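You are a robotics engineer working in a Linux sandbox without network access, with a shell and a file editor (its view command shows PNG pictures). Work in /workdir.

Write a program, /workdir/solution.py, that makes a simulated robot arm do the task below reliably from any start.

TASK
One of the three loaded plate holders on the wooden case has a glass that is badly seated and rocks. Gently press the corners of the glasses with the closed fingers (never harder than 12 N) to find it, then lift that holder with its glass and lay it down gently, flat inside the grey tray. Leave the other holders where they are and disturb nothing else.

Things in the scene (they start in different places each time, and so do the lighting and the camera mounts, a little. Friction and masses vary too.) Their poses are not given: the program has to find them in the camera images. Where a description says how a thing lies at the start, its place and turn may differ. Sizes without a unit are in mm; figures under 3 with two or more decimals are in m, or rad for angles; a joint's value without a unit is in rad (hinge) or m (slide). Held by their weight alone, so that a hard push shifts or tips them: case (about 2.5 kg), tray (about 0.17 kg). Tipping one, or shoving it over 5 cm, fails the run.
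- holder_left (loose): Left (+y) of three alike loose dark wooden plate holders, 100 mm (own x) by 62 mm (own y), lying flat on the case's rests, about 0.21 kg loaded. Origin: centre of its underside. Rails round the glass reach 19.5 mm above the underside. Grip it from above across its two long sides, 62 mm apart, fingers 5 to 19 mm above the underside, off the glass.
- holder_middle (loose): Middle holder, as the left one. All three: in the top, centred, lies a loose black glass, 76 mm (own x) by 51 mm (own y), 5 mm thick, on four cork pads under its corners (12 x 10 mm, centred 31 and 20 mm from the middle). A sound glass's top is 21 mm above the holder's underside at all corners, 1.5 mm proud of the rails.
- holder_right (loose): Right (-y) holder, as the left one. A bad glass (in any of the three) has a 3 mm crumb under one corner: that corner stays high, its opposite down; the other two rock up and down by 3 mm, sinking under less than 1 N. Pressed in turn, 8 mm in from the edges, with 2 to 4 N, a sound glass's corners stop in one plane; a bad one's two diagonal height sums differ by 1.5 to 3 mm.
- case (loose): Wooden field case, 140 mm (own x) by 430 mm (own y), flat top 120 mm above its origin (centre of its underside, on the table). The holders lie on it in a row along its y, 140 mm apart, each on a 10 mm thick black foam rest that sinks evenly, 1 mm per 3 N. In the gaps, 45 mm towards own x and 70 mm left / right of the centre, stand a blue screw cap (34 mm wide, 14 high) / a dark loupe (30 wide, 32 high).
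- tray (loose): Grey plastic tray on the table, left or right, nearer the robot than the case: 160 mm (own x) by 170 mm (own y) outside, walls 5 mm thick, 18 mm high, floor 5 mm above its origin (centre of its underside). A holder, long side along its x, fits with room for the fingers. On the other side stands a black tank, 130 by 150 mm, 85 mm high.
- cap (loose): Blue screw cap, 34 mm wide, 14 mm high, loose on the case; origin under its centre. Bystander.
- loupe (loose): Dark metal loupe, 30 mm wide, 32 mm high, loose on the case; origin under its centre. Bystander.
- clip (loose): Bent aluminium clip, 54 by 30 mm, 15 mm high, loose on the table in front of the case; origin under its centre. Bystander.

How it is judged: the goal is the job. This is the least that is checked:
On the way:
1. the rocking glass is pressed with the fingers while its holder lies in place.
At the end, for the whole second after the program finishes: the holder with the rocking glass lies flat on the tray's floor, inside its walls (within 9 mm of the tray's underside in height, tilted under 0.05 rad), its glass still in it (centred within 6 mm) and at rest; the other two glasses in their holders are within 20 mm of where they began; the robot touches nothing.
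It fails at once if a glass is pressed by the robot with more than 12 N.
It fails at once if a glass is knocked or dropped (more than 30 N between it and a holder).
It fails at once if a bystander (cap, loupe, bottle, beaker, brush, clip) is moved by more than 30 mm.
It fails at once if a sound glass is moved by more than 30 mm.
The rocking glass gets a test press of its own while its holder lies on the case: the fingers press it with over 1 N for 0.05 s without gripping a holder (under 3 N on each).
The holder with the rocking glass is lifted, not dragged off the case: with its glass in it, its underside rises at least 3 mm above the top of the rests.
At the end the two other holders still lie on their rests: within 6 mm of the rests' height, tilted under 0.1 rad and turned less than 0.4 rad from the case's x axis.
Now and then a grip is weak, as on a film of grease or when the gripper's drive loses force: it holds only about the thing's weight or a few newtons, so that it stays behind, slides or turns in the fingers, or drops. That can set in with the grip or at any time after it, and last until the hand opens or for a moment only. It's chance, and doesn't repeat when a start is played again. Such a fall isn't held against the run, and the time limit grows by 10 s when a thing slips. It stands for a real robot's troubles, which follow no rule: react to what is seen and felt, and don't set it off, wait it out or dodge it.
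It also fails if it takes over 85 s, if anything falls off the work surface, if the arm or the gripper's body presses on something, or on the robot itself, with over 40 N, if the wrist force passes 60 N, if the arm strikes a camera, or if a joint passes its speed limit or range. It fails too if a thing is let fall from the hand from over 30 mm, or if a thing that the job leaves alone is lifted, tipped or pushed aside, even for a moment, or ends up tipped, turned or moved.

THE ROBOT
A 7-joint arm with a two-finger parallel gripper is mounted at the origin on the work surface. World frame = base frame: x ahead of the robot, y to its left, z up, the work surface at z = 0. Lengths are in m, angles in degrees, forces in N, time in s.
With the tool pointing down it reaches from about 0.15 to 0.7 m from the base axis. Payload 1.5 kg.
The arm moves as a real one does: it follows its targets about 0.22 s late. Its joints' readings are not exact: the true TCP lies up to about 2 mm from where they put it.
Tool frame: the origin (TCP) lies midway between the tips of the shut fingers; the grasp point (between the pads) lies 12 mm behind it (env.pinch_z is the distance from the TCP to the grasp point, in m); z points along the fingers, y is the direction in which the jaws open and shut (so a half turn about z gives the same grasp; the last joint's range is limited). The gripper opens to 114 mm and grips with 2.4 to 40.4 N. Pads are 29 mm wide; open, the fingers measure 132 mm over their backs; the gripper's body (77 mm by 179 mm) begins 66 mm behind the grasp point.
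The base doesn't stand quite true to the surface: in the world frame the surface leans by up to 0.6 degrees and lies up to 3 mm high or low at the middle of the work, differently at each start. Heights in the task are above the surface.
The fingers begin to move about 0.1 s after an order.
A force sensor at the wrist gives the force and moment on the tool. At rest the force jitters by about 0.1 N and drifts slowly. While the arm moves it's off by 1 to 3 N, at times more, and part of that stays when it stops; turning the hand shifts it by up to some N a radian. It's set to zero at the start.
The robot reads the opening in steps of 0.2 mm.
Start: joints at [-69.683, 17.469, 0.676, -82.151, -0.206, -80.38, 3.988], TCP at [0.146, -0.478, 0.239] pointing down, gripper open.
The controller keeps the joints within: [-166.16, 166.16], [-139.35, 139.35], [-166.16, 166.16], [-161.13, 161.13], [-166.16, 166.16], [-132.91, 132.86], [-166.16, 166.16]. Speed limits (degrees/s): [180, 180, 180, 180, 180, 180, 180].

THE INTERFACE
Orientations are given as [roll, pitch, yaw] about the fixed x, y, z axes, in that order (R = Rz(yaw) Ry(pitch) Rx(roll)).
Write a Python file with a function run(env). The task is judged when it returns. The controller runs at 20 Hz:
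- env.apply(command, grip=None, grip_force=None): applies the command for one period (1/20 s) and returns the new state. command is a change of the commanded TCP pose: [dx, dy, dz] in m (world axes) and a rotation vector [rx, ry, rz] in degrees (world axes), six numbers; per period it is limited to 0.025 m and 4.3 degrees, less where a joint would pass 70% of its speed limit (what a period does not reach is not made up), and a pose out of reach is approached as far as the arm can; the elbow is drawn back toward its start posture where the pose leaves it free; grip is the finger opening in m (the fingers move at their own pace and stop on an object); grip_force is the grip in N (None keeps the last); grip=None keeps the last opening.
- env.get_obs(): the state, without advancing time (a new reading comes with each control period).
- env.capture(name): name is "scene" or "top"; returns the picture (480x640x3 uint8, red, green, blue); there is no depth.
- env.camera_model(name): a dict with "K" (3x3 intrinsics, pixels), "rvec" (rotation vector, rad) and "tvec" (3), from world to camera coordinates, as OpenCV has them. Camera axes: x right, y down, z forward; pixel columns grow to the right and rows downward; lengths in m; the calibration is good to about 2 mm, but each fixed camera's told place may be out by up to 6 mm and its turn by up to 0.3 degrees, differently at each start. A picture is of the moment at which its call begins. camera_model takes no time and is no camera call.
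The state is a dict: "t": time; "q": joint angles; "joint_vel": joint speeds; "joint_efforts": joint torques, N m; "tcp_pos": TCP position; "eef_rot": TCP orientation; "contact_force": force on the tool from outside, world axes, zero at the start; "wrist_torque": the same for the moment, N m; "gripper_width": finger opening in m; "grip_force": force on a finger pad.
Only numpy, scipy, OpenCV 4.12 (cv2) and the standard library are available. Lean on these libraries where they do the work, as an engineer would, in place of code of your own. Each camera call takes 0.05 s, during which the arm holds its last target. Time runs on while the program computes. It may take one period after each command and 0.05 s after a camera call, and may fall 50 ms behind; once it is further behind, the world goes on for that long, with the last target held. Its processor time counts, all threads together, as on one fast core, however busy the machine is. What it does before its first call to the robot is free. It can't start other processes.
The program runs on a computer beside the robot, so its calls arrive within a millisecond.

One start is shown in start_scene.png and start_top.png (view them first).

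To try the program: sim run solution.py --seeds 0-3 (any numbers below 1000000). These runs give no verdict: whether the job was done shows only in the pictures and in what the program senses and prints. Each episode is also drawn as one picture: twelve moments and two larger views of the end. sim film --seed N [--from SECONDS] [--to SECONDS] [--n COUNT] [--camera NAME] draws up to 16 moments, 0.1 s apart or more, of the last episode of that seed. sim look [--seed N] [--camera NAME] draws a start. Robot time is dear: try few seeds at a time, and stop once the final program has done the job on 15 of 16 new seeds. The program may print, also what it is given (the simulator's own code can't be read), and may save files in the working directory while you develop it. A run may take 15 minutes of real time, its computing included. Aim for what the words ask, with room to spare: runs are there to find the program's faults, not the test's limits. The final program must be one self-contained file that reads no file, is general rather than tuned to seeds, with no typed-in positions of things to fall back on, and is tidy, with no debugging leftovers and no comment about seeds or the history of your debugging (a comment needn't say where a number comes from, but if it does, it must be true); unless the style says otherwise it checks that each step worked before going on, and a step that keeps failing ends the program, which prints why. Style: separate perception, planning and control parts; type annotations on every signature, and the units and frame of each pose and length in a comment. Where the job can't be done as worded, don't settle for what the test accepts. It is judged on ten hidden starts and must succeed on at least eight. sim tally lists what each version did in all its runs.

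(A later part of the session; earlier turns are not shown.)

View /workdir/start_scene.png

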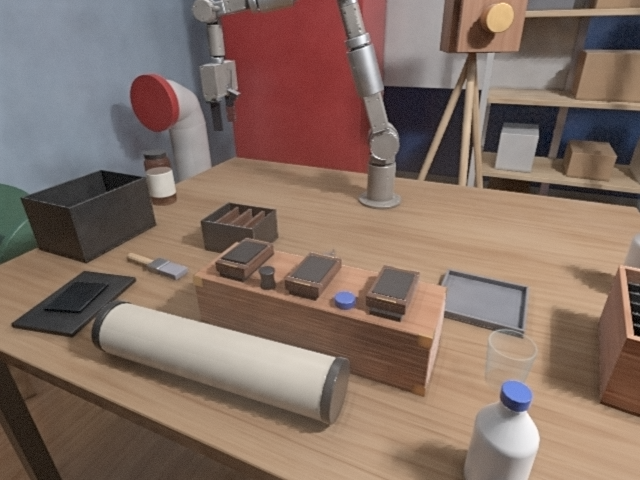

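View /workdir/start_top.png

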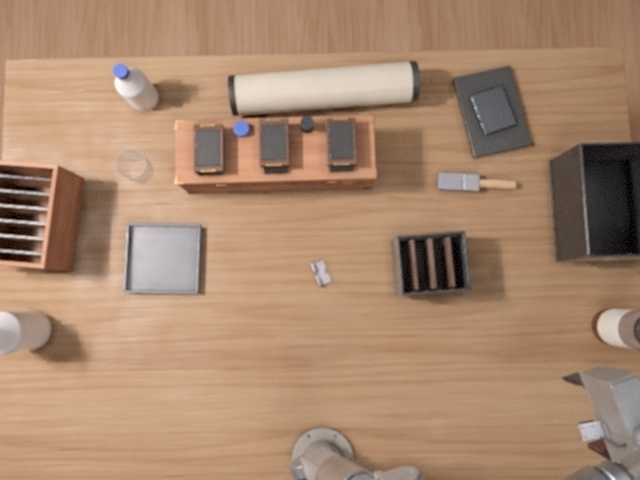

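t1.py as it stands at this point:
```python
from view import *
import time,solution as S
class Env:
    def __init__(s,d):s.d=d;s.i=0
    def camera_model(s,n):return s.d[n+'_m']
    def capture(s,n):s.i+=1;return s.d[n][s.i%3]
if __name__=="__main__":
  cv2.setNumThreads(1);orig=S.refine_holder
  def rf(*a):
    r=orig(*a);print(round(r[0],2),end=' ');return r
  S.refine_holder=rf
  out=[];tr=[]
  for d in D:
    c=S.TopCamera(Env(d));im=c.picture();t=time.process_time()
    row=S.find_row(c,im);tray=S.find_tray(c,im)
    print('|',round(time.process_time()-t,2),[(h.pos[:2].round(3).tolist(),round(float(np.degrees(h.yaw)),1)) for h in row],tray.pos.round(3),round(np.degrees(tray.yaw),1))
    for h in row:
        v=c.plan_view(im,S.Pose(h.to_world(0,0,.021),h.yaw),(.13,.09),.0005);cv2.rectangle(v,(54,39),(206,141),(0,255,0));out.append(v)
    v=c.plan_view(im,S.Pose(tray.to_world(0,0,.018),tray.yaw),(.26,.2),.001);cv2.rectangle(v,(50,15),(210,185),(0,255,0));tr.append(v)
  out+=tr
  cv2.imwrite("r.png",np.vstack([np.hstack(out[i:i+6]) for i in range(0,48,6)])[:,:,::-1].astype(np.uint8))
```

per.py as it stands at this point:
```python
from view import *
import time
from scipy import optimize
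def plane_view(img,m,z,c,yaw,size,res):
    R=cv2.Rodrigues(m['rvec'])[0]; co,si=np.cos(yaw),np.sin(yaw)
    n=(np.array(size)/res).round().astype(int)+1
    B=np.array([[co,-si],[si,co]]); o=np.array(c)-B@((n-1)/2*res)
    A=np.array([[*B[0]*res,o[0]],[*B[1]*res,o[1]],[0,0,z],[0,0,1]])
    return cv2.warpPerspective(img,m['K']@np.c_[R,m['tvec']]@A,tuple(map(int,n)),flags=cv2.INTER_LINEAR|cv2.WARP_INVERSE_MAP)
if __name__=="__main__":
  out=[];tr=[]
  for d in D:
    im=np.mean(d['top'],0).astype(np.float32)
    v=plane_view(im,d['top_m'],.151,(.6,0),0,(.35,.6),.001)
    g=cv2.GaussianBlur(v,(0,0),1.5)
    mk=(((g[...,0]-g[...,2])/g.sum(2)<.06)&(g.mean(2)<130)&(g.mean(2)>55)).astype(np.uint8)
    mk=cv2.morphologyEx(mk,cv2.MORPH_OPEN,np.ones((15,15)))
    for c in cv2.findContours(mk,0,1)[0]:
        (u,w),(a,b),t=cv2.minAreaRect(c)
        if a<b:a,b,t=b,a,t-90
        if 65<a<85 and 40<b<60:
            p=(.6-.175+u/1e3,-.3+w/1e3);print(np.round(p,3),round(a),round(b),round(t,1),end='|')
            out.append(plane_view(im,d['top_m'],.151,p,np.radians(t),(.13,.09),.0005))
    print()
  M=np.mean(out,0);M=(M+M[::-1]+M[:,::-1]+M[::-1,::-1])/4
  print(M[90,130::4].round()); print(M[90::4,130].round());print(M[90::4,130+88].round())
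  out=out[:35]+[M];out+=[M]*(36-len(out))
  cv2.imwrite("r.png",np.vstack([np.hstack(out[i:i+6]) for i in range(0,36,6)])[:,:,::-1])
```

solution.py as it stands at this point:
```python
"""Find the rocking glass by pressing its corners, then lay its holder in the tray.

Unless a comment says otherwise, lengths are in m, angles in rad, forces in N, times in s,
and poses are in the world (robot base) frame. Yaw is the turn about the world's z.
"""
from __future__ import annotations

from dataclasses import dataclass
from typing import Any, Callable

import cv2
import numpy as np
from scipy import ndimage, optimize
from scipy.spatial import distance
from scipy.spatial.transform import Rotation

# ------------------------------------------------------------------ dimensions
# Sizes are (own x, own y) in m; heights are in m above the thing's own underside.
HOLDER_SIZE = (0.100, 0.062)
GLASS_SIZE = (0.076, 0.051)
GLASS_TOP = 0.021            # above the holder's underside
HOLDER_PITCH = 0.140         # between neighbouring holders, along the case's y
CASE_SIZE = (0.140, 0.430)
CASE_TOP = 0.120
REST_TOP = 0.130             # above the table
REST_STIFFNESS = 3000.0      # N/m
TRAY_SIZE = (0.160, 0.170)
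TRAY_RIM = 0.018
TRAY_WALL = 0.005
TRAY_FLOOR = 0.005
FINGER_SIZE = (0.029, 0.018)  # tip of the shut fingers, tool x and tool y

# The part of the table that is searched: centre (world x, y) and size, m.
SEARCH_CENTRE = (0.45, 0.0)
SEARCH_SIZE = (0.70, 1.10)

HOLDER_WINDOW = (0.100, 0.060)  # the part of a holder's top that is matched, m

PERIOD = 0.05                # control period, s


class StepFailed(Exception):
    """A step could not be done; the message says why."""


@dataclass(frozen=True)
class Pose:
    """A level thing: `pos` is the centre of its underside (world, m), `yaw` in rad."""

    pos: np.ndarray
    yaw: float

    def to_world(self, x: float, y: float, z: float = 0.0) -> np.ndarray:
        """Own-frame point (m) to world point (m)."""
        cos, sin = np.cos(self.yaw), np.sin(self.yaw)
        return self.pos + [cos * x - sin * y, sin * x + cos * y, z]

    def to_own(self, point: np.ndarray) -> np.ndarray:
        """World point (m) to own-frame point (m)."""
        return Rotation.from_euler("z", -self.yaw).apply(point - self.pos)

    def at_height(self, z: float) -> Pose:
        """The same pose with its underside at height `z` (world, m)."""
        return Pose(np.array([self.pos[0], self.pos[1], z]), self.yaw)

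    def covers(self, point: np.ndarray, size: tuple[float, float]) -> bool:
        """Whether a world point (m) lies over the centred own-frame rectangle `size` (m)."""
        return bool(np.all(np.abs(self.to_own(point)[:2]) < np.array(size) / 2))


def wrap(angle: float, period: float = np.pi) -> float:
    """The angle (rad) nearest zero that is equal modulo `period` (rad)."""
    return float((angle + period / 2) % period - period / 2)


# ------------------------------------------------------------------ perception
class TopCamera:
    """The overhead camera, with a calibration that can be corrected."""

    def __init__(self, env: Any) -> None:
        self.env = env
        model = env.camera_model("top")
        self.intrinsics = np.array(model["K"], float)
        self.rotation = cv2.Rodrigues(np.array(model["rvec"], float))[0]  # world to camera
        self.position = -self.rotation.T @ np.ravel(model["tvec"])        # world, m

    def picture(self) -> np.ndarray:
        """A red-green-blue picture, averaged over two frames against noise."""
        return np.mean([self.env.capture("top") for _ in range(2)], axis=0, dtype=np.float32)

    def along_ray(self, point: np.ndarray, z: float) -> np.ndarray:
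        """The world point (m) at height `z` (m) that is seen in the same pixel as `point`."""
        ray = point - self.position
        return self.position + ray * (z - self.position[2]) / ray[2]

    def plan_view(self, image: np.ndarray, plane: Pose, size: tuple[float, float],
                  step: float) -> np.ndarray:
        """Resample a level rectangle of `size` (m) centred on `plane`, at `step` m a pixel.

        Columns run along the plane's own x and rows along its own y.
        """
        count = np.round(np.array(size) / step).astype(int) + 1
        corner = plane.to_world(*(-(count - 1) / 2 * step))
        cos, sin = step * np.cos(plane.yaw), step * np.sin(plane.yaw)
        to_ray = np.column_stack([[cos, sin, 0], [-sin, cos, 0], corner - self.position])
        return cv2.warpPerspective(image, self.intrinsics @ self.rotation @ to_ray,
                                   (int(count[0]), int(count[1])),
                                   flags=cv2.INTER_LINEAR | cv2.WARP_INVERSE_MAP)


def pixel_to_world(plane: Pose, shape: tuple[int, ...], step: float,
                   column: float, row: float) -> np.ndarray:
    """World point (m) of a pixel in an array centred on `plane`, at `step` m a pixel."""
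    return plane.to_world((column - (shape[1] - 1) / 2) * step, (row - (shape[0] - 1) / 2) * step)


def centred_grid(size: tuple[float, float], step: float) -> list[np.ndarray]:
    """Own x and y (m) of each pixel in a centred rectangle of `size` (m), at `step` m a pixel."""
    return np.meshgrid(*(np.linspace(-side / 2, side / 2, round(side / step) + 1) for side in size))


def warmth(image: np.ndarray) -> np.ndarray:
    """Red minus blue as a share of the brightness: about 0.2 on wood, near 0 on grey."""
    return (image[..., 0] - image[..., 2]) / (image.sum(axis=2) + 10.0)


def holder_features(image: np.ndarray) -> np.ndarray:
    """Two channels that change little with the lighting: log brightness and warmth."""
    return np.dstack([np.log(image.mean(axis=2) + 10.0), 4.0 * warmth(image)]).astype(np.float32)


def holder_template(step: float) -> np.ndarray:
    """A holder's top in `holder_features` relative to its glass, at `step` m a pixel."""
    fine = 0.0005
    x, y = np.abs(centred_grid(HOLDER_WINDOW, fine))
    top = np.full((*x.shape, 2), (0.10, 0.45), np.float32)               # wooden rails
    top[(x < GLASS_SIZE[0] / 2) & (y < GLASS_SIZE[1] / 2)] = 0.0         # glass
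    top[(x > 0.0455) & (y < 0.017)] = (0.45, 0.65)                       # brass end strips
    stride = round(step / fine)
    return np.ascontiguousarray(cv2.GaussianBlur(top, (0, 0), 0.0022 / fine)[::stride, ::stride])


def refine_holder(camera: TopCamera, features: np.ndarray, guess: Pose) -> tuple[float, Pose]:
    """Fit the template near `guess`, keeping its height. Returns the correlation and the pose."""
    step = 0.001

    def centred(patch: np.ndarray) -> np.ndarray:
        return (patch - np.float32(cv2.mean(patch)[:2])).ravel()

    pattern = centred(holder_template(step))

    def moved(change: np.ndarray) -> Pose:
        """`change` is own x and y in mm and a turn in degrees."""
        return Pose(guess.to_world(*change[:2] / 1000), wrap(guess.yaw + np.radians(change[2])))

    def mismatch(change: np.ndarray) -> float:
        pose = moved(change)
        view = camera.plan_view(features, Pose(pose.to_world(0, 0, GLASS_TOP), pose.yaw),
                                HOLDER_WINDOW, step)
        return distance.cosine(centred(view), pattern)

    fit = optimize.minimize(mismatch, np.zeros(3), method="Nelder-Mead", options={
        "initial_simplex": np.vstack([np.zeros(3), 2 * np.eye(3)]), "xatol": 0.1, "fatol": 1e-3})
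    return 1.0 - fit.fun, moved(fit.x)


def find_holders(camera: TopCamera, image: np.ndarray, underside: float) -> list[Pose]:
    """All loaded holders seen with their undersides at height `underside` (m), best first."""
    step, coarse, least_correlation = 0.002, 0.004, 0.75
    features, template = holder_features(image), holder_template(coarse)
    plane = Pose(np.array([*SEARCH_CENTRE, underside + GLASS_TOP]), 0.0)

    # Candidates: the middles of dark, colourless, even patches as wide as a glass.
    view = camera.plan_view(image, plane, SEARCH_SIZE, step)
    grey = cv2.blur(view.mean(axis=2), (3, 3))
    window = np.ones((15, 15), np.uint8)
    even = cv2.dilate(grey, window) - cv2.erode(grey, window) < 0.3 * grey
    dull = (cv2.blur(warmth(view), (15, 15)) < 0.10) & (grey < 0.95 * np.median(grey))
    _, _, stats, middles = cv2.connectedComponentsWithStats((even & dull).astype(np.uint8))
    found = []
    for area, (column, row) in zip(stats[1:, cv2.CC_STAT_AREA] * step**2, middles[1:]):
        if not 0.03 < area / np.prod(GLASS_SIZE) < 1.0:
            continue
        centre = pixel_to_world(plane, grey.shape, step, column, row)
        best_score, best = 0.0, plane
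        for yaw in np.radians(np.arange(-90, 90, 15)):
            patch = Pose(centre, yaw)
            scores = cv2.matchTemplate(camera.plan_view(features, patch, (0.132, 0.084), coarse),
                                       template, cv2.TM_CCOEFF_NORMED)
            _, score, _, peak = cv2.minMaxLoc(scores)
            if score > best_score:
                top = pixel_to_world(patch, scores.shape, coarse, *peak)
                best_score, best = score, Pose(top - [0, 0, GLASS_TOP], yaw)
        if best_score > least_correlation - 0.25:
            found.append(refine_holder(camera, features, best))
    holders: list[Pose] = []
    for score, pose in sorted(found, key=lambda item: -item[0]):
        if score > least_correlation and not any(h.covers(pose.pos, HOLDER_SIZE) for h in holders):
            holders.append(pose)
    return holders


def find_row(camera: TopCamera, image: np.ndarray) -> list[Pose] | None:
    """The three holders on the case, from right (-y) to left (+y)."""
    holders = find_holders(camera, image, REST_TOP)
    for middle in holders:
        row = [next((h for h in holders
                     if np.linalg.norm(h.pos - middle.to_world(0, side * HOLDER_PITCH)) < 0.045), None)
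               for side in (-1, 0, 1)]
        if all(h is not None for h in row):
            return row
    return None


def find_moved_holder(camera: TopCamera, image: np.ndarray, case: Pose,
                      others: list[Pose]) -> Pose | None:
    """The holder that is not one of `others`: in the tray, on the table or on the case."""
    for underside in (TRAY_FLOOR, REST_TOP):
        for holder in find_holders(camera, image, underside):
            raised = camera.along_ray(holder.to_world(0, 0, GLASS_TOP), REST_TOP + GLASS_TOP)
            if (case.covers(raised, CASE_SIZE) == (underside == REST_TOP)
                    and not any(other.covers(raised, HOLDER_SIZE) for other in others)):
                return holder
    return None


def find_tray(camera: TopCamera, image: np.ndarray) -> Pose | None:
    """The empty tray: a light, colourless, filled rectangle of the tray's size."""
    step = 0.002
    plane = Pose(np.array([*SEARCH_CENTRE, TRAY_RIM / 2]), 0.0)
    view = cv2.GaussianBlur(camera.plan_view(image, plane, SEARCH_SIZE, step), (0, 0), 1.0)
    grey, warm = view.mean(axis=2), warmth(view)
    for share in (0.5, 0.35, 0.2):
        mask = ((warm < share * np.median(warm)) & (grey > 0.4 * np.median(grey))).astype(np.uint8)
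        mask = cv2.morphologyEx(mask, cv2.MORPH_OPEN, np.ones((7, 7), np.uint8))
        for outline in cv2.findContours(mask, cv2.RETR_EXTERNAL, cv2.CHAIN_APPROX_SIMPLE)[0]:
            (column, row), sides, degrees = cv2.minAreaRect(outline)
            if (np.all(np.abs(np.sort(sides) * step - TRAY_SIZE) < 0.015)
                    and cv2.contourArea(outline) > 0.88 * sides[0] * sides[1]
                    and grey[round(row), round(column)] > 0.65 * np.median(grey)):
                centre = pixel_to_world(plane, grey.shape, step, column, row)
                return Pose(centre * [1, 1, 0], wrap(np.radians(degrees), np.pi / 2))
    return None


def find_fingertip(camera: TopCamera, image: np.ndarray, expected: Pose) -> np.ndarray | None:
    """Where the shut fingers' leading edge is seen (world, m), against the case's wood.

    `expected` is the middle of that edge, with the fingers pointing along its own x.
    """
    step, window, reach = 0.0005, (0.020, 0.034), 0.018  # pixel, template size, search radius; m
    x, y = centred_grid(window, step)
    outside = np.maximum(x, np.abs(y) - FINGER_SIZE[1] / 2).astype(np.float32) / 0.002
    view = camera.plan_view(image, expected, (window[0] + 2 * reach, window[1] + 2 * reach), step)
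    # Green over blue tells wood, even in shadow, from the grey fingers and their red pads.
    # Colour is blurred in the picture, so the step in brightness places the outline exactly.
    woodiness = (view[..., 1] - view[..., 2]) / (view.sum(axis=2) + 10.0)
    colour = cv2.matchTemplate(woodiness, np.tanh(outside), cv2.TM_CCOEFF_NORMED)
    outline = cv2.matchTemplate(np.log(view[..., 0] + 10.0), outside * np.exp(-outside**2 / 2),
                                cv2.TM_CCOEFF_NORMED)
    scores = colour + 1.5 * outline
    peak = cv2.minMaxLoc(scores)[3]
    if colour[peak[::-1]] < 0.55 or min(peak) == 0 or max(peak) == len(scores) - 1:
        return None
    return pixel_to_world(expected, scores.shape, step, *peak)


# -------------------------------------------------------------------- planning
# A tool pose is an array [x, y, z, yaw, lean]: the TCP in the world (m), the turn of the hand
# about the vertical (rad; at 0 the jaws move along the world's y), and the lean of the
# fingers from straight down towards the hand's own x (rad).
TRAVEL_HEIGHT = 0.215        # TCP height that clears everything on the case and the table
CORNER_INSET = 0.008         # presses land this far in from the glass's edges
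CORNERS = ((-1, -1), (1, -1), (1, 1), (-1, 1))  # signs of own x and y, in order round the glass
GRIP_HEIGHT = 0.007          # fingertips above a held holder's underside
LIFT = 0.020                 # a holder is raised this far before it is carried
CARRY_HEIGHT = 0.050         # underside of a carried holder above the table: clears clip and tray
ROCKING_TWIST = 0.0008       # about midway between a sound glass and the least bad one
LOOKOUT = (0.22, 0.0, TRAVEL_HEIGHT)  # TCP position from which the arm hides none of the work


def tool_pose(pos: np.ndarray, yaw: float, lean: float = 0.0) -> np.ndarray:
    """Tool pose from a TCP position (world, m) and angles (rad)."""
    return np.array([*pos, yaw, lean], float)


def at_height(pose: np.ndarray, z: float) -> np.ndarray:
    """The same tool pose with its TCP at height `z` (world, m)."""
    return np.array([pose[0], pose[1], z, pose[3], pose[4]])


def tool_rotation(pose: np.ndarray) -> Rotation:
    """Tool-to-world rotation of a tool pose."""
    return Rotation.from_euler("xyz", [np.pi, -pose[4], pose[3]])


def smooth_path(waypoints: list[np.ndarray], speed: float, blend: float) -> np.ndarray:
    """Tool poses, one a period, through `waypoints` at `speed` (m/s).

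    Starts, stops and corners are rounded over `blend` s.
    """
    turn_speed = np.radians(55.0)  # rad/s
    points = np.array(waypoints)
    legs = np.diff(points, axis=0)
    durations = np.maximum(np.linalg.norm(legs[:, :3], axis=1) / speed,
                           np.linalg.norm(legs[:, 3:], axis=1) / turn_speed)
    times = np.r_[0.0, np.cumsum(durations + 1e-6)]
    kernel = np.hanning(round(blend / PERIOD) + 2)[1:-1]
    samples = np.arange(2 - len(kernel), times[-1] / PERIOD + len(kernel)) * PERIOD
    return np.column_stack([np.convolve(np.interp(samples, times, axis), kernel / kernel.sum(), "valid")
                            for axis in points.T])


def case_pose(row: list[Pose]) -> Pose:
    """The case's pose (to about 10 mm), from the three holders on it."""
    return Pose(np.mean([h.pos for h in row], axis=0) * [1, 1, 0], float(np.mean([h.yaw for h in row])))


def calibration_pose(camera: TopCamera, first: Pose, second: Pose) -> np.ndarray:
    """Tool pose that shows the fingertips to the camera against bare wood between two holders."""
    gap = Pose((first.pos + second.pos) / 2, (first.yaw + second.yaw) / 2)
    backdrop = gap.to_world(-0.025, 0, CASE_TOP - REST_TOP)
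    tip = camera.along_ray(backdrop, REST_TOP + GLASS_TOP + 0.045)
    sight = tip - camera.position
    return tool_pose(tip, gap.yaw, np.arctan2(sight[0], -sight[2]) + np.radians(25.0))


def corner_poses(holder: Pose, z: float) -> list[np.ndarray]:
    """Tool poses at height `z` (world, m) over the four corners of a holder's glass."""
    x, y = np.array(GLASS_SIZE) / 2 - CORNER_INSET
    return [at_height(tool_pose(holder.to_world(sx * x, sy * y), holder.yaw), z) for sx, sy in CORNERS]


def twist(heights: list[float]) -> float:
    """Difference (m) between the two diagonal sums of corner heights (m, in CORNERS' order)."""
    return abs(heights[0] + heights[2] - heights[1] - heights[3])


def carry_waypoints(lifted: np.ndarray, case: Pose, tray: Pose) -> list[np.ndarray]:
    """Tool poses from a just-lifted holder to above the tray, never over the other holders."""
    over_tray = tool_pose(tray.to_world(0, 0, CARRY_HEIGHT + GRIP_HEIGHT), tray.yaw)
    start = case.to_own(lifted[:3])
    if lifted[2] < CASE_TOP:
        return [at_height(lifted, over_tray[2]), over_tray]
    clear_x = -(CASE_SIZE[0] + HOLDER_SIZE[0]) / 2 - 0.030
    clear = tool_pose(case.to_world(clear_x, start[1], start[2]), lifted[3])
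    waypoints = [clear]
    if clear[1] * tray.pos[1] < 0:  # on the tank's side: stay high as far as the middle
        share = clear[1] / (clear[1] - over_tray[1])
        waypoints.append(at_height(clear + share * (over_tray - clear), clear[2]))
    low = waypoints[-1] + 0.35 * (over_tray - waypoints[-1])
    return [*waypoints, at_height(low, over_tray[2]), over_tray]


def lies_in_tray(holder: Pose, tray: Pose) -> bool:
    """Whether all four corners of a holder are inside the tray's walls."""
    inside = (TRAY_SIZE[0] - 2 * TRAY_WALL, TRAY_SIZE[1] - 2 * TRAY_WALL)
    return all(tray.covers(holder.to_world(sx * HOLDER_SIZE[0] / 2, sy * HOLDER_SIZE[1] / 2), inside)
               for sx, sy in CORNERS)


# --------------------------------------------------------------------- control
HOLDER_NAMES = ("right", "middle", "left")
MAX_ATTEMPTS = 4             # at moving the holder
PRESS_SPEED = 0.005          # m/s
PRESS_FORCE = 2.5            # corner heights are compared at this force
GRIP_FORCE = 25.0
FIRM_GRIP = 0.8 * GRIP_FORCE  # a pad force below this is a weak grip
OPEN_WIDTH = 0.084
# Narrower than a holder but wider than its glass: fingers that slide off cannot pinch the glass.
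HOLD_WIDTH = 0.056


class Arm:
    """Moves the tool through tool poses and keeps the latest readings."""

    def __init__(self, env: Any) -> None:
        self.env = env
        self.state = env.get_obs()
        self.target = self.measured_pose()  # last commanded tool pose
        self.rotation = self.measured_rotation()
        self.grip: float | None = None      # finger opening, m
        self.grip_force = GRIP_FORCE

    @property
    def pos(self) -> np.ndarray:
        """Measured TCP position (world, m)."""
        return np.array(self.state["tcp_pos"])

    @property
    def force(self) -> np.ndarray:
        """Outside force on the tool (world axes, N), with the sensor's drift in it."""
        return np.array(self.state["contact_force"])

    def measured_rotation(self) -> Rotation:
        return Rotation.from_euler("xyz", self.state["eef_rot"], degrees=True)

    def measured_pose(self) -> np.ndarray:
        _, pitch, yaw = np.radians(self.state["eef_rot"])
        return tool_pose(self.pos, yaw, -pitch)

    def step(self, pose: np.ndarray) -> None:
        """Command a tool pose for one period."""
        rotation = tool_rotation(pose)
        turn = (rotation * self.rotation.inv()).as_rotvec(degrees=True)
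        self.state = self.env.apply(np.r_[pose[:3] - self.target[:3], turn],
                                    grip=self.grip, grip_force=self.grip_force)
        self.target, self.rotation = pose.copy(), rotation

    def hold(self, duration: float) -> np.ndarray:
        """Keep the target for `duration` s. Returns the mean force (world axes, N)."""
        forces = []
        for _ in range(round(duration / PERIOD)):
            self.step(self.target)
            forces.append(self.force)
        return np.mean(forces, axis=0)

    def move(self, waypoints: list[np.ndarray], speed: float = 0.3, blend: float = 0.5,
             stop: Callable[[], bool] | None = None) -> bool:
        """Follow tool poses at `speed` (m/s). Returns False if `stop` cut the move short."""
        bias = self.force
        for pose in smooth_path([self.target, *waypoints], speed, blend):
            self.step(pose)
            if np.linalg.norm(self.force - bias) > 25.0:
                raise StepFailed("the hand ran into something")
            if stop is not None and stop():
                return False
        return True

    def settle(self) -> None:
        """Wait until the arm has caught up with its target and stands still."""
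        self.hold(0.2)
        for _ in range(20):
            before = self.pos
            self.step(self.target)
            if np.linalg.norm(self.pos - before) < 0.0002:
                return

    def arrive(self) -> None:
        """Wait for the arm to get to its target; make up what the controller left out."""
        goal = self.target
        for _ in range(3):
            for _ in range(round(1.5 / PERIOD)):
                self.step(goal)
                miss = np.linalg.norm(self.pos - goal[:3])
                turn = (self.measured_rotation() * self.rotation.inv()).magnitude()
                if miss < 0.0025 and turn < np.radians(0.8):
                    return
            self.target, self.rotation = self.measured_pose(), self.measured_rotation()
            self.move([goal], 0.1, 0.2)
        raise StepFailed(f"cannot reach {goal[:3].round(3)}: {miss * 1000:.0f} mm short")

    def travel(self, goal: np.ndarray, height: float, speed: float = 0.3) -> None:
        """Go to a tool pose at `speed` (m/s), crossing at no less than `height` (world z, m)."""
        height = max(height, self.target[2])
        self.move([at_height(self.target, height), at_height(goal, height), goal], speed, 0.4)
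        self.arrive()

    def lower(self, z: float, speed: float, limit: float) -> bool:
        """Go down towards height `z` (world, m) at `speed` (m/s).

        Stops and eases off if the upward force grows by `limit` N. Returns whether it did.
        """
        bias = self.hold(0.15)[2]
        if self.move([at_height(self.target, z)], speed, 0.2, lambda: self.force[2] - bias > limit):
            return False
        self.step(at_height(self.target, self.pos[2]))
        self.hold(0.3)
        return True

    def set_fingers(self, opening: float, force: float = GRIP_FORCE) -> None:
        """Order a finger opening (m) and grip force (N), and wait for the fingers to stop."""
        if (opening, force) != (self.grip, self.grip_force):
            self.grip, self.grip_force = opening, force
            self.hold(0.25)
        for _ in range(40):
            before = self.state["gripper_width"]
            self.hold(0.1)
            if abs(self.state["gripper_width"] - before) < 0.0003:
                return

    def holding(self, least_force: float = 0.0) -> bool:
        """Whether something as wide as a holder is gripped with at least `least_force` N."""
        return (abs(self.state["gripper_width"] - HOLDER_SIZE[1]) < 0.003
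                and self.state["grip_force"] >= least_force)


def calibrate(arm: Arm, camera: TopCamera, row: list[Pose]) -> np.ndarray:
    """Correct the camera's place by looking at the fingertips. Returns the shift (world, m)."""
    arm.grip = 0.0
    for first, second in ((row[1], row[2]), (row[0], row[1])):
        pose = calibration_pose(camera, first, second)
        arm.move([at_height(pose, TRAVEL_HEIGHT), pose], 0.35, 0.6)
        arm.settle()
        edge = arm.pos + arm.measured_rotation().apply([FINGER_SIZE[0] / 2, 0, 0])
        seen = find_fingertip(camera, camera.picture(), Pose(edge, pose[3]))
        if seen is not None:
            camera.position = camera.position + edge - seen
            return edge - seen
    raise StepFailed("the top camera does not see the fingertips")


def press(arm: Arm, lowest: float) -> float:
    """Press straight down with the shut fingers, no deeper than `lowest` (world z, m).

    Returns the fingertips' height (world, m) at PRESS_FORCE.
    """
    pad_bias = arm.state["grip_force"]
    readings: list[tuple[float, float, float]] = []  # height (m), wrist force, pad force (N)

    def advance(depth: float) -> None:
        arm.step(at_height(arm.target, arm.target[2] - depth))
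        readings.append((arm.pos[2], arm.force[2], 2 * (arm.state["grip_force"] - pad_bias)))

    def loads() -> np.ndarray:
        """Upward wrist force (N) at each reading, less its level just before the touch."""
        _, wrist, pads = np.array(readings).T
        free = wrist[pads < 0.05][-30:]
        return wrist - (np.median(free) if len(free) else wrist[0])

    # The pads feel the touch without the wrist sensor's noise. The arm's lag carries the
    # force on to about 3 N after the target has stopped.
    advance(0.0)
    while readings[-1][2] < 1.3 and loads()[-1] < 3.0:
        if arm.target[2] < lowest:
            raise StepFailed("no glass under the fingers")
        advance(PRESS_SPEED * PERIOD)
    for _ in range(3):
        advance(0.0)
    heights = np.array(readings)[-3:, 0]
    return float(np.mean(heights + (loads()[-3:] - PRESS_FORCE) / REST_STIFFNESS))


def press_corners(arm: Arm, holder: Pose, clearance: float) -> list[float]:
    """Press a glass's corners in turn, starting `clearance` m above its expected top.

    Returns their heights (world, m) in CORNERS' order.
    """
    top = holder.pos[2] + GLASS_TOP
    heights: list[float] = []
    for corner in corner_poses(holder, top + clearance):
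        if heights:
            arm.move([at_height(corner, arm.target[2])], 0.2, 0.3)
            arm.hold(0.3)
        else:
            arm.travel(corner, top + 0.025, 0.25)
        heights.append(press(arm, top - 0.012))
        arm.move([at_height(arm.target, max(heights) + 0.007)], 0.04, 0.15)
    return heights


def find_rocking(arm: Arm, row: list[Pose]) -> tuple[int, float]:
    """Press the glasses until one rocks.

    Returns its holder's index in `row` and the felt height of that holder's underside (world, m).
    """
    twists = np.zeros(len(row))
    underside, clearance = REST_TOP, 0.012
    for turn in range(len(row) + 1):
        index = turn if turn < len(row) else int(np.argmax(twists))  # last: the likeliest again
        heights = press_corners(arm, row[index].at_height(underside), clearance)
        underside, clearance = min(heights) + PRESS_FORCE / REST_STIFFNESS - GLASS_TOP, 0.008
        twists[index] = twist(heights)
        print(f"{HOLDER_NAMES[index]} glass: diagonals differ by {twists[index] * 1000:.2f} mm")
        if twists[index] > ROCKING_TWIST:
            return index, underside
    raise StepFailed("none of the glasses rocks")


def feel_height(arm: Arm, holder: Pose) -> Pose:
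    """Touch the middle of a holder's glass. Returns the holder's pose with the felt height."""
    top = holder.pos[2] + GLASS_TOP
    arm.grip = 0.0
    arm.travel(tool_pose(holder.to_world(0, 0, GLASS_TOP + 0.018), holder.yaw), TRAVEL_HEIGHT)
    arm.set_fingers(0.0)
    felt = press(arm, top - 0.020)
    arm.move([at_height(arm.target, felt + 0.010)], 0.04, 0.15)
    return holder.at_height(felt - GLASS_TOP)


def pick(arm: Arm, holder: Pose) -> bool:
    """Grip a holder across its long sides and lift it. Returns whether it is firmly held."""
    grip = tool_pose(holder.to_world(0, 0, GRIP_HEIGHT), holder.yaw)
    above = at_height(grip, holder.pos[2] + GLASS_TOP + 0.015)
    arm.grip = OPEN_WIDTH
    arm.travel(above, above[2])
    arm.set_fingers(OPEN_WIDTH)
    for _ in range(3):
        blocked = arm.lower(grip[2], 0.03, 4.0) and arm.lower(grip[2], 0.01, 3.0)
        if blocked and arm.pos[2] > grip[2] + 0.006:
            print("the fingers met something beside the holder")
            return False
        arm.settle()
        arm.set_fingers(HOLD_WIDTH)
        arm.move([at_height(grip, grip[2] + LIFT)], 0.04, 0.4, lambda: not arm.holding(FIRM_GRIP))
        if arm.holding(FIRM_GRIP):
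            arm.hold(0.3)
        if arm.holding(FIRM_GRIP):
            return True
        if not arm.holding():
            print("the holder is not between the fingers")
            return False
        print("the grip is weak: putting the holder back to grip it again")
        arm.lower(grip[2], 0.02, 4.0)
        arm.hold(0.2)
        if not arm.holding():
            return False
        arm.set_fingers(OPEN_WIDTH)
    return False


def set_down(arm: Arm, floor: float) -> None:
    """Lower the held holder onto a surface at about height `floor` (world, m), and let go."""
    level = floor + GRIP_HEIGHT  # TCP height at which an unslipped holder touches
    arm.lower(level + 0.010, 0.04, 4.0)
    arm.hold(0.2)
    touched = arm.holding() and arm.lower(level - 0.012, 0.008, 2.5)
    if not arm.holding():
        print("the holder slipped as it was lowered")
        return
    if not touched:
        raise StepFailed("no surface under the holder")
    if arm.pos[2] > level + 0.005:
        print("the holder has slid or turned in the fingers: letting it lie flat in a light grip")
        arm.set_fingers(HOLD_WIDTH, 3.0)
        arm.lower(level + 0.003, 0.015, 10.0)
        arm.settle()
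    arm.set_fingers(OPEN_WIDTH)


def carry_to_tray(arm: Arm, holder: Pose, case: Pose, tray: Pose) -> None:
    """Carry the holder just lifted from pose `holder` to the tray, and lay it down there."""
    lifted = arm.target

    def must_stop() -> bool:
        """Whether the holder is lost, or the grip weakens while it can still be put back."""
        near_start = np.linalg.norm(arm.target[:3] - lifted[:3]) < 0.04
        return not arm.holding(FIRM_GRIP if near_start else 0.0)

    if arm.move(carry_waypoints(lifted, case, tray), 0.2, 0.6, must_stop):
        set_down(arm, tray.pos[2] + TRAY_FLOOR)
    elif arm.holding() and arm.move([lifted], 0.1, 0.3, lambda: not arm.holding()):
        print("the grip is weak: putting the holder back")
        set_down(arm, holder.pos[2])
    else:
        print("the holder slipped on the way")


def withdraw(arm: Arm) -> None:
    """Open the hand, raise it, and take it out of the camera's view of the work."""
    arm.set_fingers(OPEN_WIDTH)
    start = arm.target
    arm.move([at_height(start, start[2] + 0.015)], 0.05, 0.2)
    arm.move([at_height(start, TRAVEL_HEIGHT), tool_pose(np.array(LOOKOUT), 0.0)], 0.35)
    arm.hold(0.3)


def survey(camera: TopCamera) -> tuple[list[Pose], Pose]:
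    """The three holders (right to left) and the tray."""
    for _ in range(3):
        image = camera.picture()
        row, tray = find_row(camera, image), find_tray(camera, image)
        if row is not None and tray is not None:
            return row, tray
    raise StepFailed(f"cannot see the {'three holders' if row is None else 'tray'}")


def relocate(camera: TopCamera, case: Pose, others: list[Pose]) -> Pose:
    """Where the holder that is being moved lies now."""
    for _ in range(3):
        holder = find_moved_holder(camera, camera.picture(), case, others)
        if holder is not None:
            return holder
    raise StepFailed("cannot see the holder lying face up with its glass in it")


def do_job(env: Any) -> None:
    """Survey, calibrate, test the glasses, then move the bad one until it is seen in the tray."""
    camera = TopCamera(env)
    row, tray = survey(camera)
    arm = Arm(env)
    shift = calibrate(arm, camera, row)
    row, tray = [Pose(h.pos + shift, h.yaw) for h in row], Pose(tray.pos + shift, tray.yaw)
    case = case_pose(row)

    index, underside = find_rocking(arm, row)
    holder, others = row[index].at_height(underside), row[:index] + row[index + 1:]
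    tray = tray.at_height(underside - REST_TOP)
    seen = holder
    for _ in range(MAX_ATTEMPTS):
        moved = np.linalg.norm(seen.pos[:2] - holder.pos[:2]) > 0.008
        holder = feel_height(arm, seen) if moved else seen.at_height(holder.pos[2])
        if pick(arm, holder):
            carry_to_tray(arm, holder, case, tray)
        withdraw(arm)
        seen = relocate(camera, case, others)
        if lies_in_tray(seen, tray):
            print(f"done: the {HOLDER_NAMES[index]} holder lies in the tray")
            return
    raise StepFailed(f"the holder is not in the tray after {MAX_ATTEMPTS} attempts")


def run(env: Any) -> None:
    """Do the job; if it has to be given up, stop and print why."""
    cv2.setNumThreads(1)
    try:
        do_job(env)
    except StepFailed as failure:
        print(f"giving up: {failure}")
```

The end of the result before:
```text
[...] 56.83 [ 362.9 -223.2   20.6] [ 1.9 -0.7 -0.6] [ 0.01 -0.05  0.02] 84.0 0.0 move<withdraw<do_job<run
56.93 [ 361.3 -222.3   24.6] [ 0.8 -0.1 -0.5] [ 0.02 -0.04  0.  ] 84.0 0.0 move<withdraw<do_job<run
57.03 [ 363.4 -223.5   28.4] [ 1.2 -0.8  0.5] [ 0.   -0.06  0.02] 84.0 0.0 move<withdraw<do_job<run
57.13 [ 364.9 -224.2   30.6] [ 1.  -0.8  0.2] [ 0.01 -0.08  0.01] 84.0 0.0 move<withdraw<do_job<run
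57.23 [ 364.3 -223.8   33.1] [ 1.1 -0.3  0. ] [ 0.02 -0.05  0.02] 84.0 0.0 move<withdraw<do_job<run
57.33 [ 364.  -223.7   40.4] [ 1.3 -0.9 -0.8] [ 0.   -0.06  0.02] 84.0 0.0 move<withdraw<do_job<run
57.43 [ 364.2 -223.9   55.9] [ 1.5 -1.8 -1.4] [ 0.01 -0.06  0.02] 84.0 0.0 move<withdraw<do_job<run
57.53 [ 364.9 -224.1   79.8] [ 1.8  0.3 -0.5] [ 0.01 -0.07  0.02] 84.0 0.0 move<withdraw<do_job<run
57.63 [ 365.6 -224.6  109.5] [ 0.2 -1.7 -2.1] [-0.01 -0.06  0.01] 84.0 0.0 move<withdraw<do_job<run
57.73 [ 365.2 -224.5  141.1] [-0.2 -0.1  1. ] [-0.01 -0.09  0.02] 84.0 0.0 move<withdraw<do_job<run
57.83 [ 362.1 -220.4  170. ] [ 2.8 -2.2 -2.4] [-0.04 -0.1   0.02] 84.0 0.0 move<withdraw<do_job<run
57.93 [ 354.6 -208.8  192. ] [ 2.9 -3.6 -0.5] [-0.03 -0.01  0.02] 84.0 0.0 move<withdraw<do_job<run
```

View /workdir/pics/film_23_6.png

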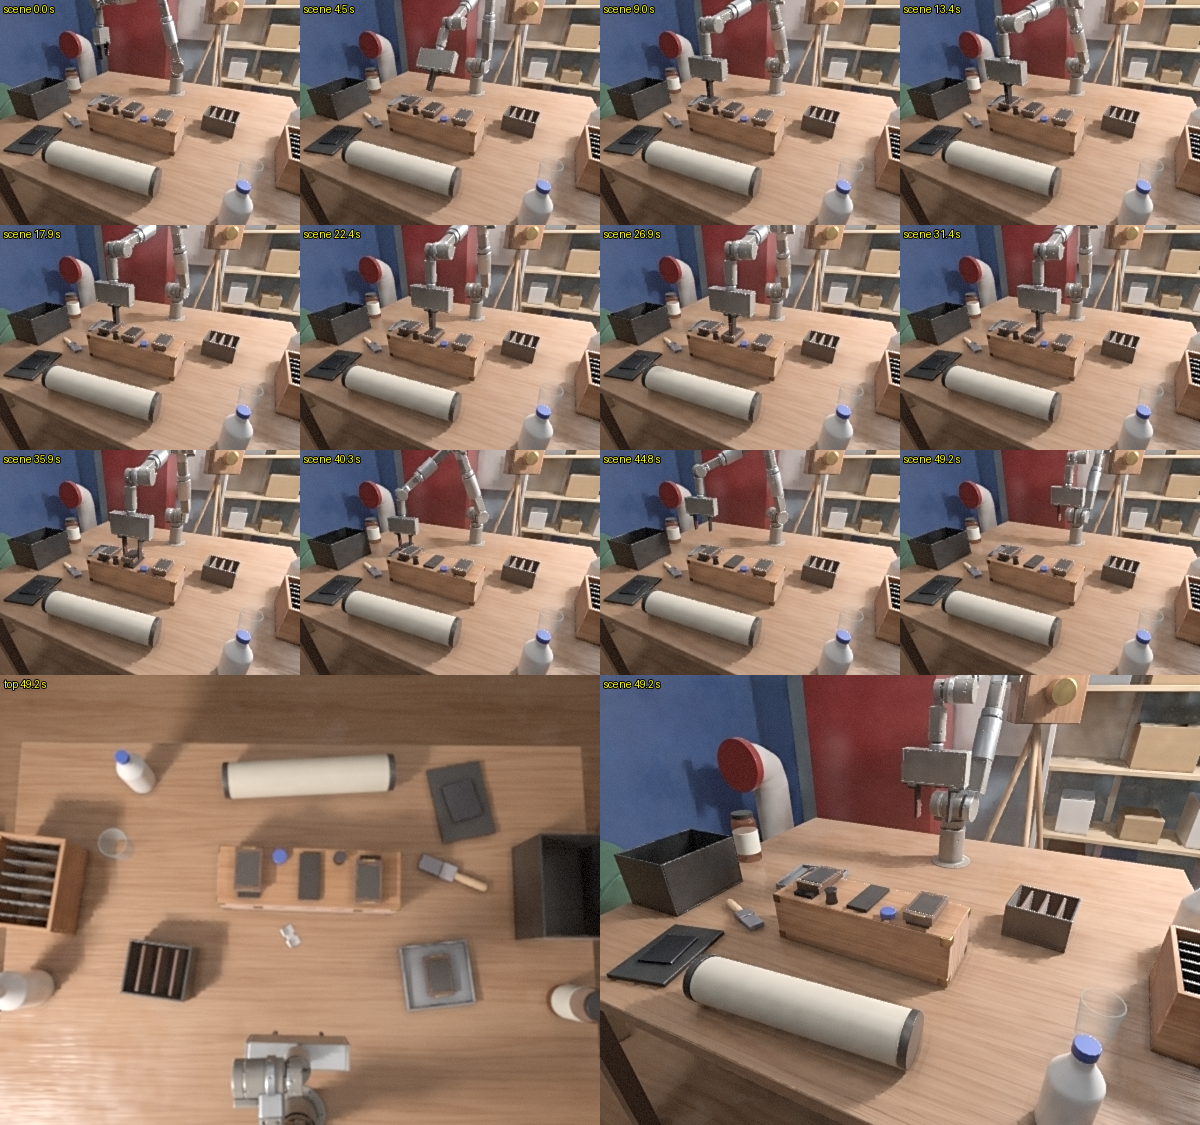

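```bash
cd /workdir; cat > v3.py <<'E'
import pickle,sys,glob,cv2,numpy as np,solution as S
out=[]
orig=S.refine_holder
def rf(*a):
    r=orig(*a);print(round(r[0],2),r[1].pos[:2].round(2),end=' ');return r
S.refine_holder=rf
for f in sorted(glob.glob('log/[0-9]*.pkl')):
    L,P,mt,ms=pickle.load(open(f,'rb'))
    class E:
        def camera_model(s,n):return mt
    c=S.TopCamera(E());im=np.mean([q[1] for q in P[-2:]],0,dtype=np.float32)
    lo=min(L,key=lambda l:l['tcp_pos'][2])['tcp_pos']
    print(f,end=' ');S.find_holders(c,im,.005);print()
    out.append(c.plan_view(im,S.Pose(np.r_[lo[:2],.026],0),(.18,.14),.0006))
while len(out)%5:out.append(out[0]*0)
cv2.imwrite('r.png',np.vstack([np.hstack(out[i:i+5]) for i in range(0,len(out),5)])[:,:,::-1].astype(np.uint8))
E
python3 v3.py
```

View /workdir/r.png

```text
log/027785.pkl 0.77 [ 0.29 -0.34] 0.91 [ 0.53 -0.2 ] 0.66 [ 0.21 -0.1 ] 0.66 [ 0.52 -0.04] 0.9 [0.57 0.12] 
log/070047.pkl 0.72 [ 0.34 -0.35] 0.92 [ 0.57 -0.18] 0.64 [ 0.6  -0.03] 0.94 [0.6  0.13] 
log/103130.pkl 0.83 [ 0.42 -0.3 ] 0.68 [ 0.17 -0.1 ] 0.95 [ 0.68 -0.08] 0.62 [ 0.17 -0.06] 0.64 [0.71 0.07] 0.94 [0.7  0.24] 
log/151175.pkl 0.8 [ 0.43 -0.31] 0.52 [ 0.62 -0.34] 0.64 [ 0.69 -0.19] 0.94 [ 0.69 -0.03] 0.93 [0.7  0.12] 
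log/163849.pkl 0.58 [ 0.47 -0.56] 0.81 [ 0.36 -0.22] 0.95 [ 0.63 -0.05] 0.94 [0.65 0.1 ] 0.61 [0.67 0.25] 
log/204882.pkl 0.82 [ 0.4 -0.3] 0.86 [ 0.69 -0.14] 0.9 [0.68 0.01] 0.63 [0.65 0.16] 
log/227631.pkl 0.94 [ 0.65 -0.17] 0.58 [ 0.61 -0.02] 0.92 [0.62 0.13] 0.79 [0.4  0.26] 
log/242765.pkl 0.65 [ 0.51 -0.16] 0.62 [ 0.15 -0.12] 0.93 [ 0.51 -0.  ] 0.92 [0.52 0.15] 0.77 [0.31 0.31] 
log/251528.pkl 0.91 [ 0.6  -0.26] 0.91 [ 0.62 -0.1 ] 0.55 [0.17 0.08] 0.63 [0.6  0.05] 0.77 [0.37 0.24]
```

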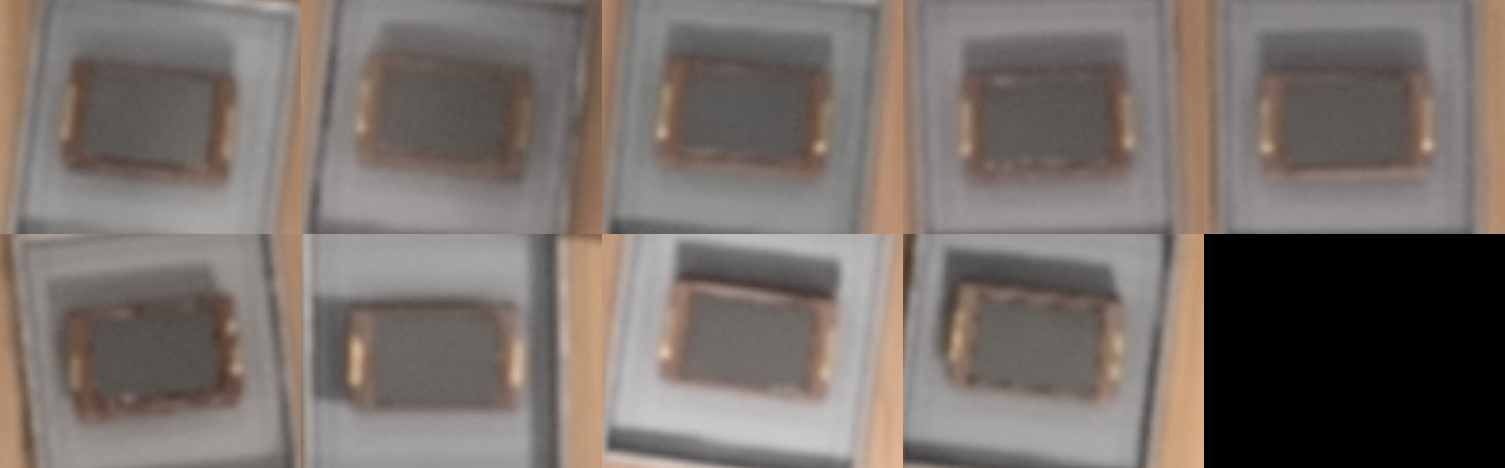

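```bash
cd /workdir; python3 - <<'E'
s=open('solution.py').read()
def rep(a,b):
    global s
    assert a in s,a
    s=s.replace(a,b)
a=s.index("def holder_template(");b=s.index("def find_row(")
s=s[:a]+'''def holder_template(step: float, in_tray: bool) -> np.ndarray:
    """A holder's top in `holder_features` relative to its glass, at `step` m a pixel.

    In the tray it includes a margin of grey floor; on wood, with its shadows, it has none.
    """
    fine = 0.0005
    x, y = np.abs(centred_grid((0.112, 0.076) if in_tray else (0.100, 0.060), fine))
    top = np.full((*x.shape, 2), (0.20, -0.10), np.float32)                    # tray floor
    top[(x < HOLDER_SIZE[0] / 2 + fine) & (y < HOLDER_SIZE[1] / 2)] = (0.10, 0.45)  # rails
    top[(x < GLASS_SIZE[0] / 2) & (y < GLASS_SIZE[1] / 2)] = 0.0               # glass
    top[(np.abs(x - 0.048) < 0.0025) & (y < 0.017)] = (0.45, 0.65)             # brass end strips
    stride = round(step / fine)
    return np.ascontiguousarray(cv2.GaussianBlur(top, (0, 0), 0.0022 / fine)[::stride, ::stride])


def refine_holder(camera: TopCamera, features: np.ndarray, guess: Pose,
                  in_tray: bool) -> tuple[float, Pose]:
    """Fit the template near `guess`, keeping its height. Returns the correlation and the pose."""
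    step = 0.001
    template = holder_template(step, in_tray)
    size = ((template.shape[1] - 1) * step, (template.shape[0] - 1) * step)

    def centred(patch: np.ndarray) -> np.ndarray:
        return (patch - np.float32(cv2.mean(patch)[:2])).ravel()

    def moved(change: np.ndarray) -> Pose:
        """`change` is own x and y in mm and a turn in degrees."""
        return Pose(guess.to_world(*change[:2] / 1000), wrap(guess.yaw + np.radians(change[2])))

    def mismatch(change: np.ndarray) -> float:
        top = moved(change).at_height(guess.pos[2] + GLASS_TOP)
        return distance.cosine(centred(camera.plan_view(features, top, size, step)), centred(template))

    fit = optimize.minimize(mismatch, np.zeros(3), method="Nelder-Mead", options={
        "initial_simplex": np.vstack([np.zeros(3), 2 * np.eye(3)]), "xatol": 0.1, "fatol": 1e-3})
    return 1.0 - fit.fun, moved(fit.x)


def glass_candidates(camera: TopCamera, image: np.ndarray, z: float) -> list[np.ndarray]:
    """Middles (world, m) of dark, colourless, even patches that could be glasses at height `z`."""
    step = 0.002
    plane = Pose(np.array([*SEARCH_CENTRE, z]), 0.0)
    view = camera.plan_view(image, plane, SEARCH_SIZE, step)
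    grey = cv2.blur(view.mean(axis=2), (3, 3))
    window = np.ones((15, 15), np.uint8)
    even = cv2.morphologyEx(grey, cv2.MORPH_GRADIENT, window) < 0.3 * grey
    dull = (cv2.blur(warmth(view), window.shape) < 0.10) & (grey < 0.95 * np.median(grey))
    _, _, stats, middles = cv2.connectedComponentsWithStats((even & dull).astype(np.uint8))
    shares = stats[1:, cv2.CC_STAT_AREA] * step**2 / np.prod(GLASS_SIZE)
    return [pixel_to_world(plane, grey.shape, step, *middle)
            for share, middle in zip(shares, middles[1:]) if 0.03 < share < 1.0]


def find_holders(camera: TopCamera, image: np.ndarray, underside: float,
                 in_tray: bool = False) -> list[Pose]:
    """All loaded holders seen with their undersides at height `underside` (m), best first."""
    step, least_correlation = 0.004, 0.72
    features, template = holder_features(image), holder_template(step, in_tray)
    size = ((template.shape[1] + 7) * step, (template.shape[0] + 5) * step)
    found = []
    for centre in glass_candidates(camera, image, underside + GLASS_TOP):
        guesses = []
        for yaw in np.radians(np.arange(-90, 90, 15)):
            patch = Pose(centre, yaw)
            scores = cv2.matchTemplate(camera.plan_view(features, patch, size, step),
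                                       template, cv2.TM_CCOEFF_NORMED)
            _, score, _, peak = cv2.minMaxLoc(scores)
            guesses.append((score, Pose(pixel_to_world(patch, scores.shape, step, *peak), yaw)))
        score, guess = max(guesses, key=lambda item: item[0])
        if score > least_correlation - 0.22:
            found.append(refine_holder(camera, features, guess.at_height(underside), in_tray))
    holders: list[Pose] = []
    for score, pose in sorted(found, key=lambda item: -item[0]):
        if score > least_correlation and not any(h.covers(pose.pos, HOLDER_SIZE) for h in holders):
            holders.append(pose)
    return holders


'''+s[b:]
rep("HOLDER_WINDOW = (0.100, 0.060)  # the part of a holder's top that is matched, m\n\n","")
rep('''    for underside in (TRAY_FLOOR, REST_TOP):
        for holder in find_holders(camera, image, underside):''','''    for underside, in_tray in ((TRAY_FLOOR, True), (0.0, False), (REST_TOP, False)):
        for holder in find_holders(camera, image, underside, in_tray):''')
rep("self.step(at_height(self.target, self.pos[2]))","self.step(at_height(self.target, self.pos[2] + 0.0007))")
rep("from scipy import ndimage, optimize","from scipy import optimize")
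open('solution.py','w').write(s)
E
sed -i 's/S.find_holders(c,im,.005)/S.find_holders(c,im,.005,True)/' v3.py; python3 v3.py; python3 t1.py | cut -c1-120
```

```text
log/027785.pkl 0.77 [ 0.29 -0.34] 
log/070047.pkl 0.73 [ 0.34 -0.35] 
log/103130.pkl 0.82 [ 0.42 -0.3 ] 
log/151175.pkl 0.77 [ 0.43 -0.31] 
log/163849.pkl 0.77 [ 0.36 -0.22] 
log/204882.pkl 0.77 [ 0.4 -0.3] 
log/227631.pkl 0.7 [0.4  0.25] 
log/242765.pkl 0.57 [0.31 0.31] 
log/251528.pkl 0.55 [0.37 0.24] 
0.95 0.93 0.93 | 0.33 [([0.617, -0.151], 5.5), ([0.61, -0.02], 5.2), ([0.593, 0.122], 5.2)] [0.403 0.256 0.   ] 0.0
0.93 0.93 0.94 | 0.35 [([0.517, -0.183], -5.7), ([0.526, -0.035], -5.2), ([0.545, 0.104], -5.7)] [ 0.29  -0.344  0.   ] 
0.52 0.93 0.93 0.95 | 0.28 [([0.503, -0.166], -5.2), ([0.512, -0.026], -4.8), ([0.531, 0.114], -4.7)] [0.31  0.321 0.   
0.92 0.94 0.94 | 0.31 [([0.66, -0.146], 0.6), ([0.664, -0.01], 1.1), ([0.649, 0.133], 1.2)] [0.467 0.329 0.   ] 3.9
0.53 0.93 0.93 0.92 | 0.41 [([0.601, -0.043], -5.1), ([0.622, 0.092], -4.6), ([0.629, 0.231], -4.7)] [ 0.361 -0.222  0. 
0.92 0.92 0.91 | 0.28 [([0.56, -0.081], -3.5), ([0.558, 0.058], -2.7), ([0.565, 0.192], -2.7)] [ 0.339 -0.293  0.   ] -6
0.48 0.92 0.92 0.93 | 0.42 [([0.554, -0.158], -1.3), ([0.572, -0.027], -0.9), ([0.581, 0.117], -1.3)] [ 0.339 -0.35   0.
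0.53 0.92 0.93 0.93 | 0.3 [([0.508, -0.145], 3.2), ([0.498, -0.002], 3.2), ([0.506, 0.138], 3.4)] [0.303 0.311 0.   ] 7.
0.56 0.94 0.94 0.93 | 0.32 [([0.647, -0.072], -2.9), ([0.666, 0.067], -2.6), ([0.663, 0.212], -2.9)] [ 0.422 -0.296  0. 
0.9 0.91 0.91 | 0.34 [([0.653, -0.121], 3.1), ([0.646, 0.014], 2.8), ([0.653, 0.159], 3.5)] [ 0.405 -0.302  0.   ] -6.2
0.55 0.94 0.96 0.95 | 0.45 [([0.654, -0.168], -4.0), ([0.661, -0.027], -3.8), ([0.673, 0.103], -4.0)] [ 0.425 -0.318  0.
0.53 0.9 0.91 0.9 | 0.37 [([0.577, -0.231], -5.7), ([0.595, -0.089], -5.3), ([0.592, 0.054], -5.4)] [0.37  0.243 0.   ]
```

```bash
cd /workdir; python3 - <<'E'
s=open('solution.py').read()
def rep(a,b):
    global s
    assert a in s,a
    s=s.replace(a,b)
rep('''def holder_features(image: np.ndarray) -> np.ndarray:
    """Two channels that change little with the lighting: log brightness and warmth."""
    return np.dstack([np.log(image.mean(axis=2) + 10.0), 4.0 * warmth(image)]).astype(np.float32)
''','''def feature_weights(in_tray: bool) -> np.ndarray:
    """Weights of log brightness and warmth; shadows on the tray make brightness a poor guide."""
    return np.array([0.15 if in_tray else 1.0, 4.0], np.float32)


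def holder_features(image: np.ndarray, in_tray: bool) -> np.ndarray:
    """Two channels that change little with the lighting: log brightness and warmth."""
    return np.dstack([np.log(image.mean(axis=2) + 10.0), warmth(image)]) * feature_weights(in_tray)
''')
a=s.index("    top = np.full((*x.shape");b=s.index("    stride = round")
s=s[:a]+'''    top = np.full((*x.shape, 2), (0.20, -0.02), np.float32)                         # tray floor
    top[(x < HOLDER_SIZE[0] / 2 + fine) & (y < HOLDER_SIZE[1] / 2)] = (0.10, 0.11)  # rails
    top[(x < GLASS_SIZE[0] / 2) & (y < GLASS_SIZE[1] / 2)] = 0.0                    # glass
    top[(np.abs(x - 0.048) < 0.0025) & (y < 0.017)] = (0.45, 0.16)                  # brass strips
    top *= feature_weights(in_tray)
'''+s[b:]
rep("holder_features(image), holder_t","holder_features(image, in_tray), holder_t")
open('solution.py','w').write(s)
E
python3 v3.py; python3 t1.py | cut -c1-120|head -3
```

```text
log/027785.pkl 0.9 [ 0.29 -0.34] 
log/070047.pkl 0.9 [ 0.34 -0.35] 
log/103130.pkl 0.89 [ 0.42 -0.3 ] 
log/151175.pkl 0.89 [ 0.43 -0.31] 
log/163849.pkl 0.9 [ 0.36 -0.22] 
log/204882.pkl 0.88 [ 0.4 -0.3] 
log/227631.pkl 0.85 [0.4  0.26] 
log/242765.pkl 0.85 [0.31 0.31] 
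log/251528.pkl 0.84 [0.37 0.24] 
0.95 0.93 0.94 | 0.32 [([0.617, -0.151], 5.5), ([0.61, -0.02], 5.3), ([0.593, 0.122], 5.1)] [0.403 0.256 0.   ] 0.0
0.93 0.93 0.94 | 0.36 [([0.517, -0.183], -5.7), ([0.526, -0.035], -5.2), ([0.545, 0.104], -5.7)] [ 0.29  -0.344  0.   ] 
0.52 0.93 0.94 0.95 | 0.28 [([0.503, -0.166], -5.3), ([0.512, -0.026], -4.9), ([0.531, 0.114], -4.7)] [0.31  0.321 0.
```

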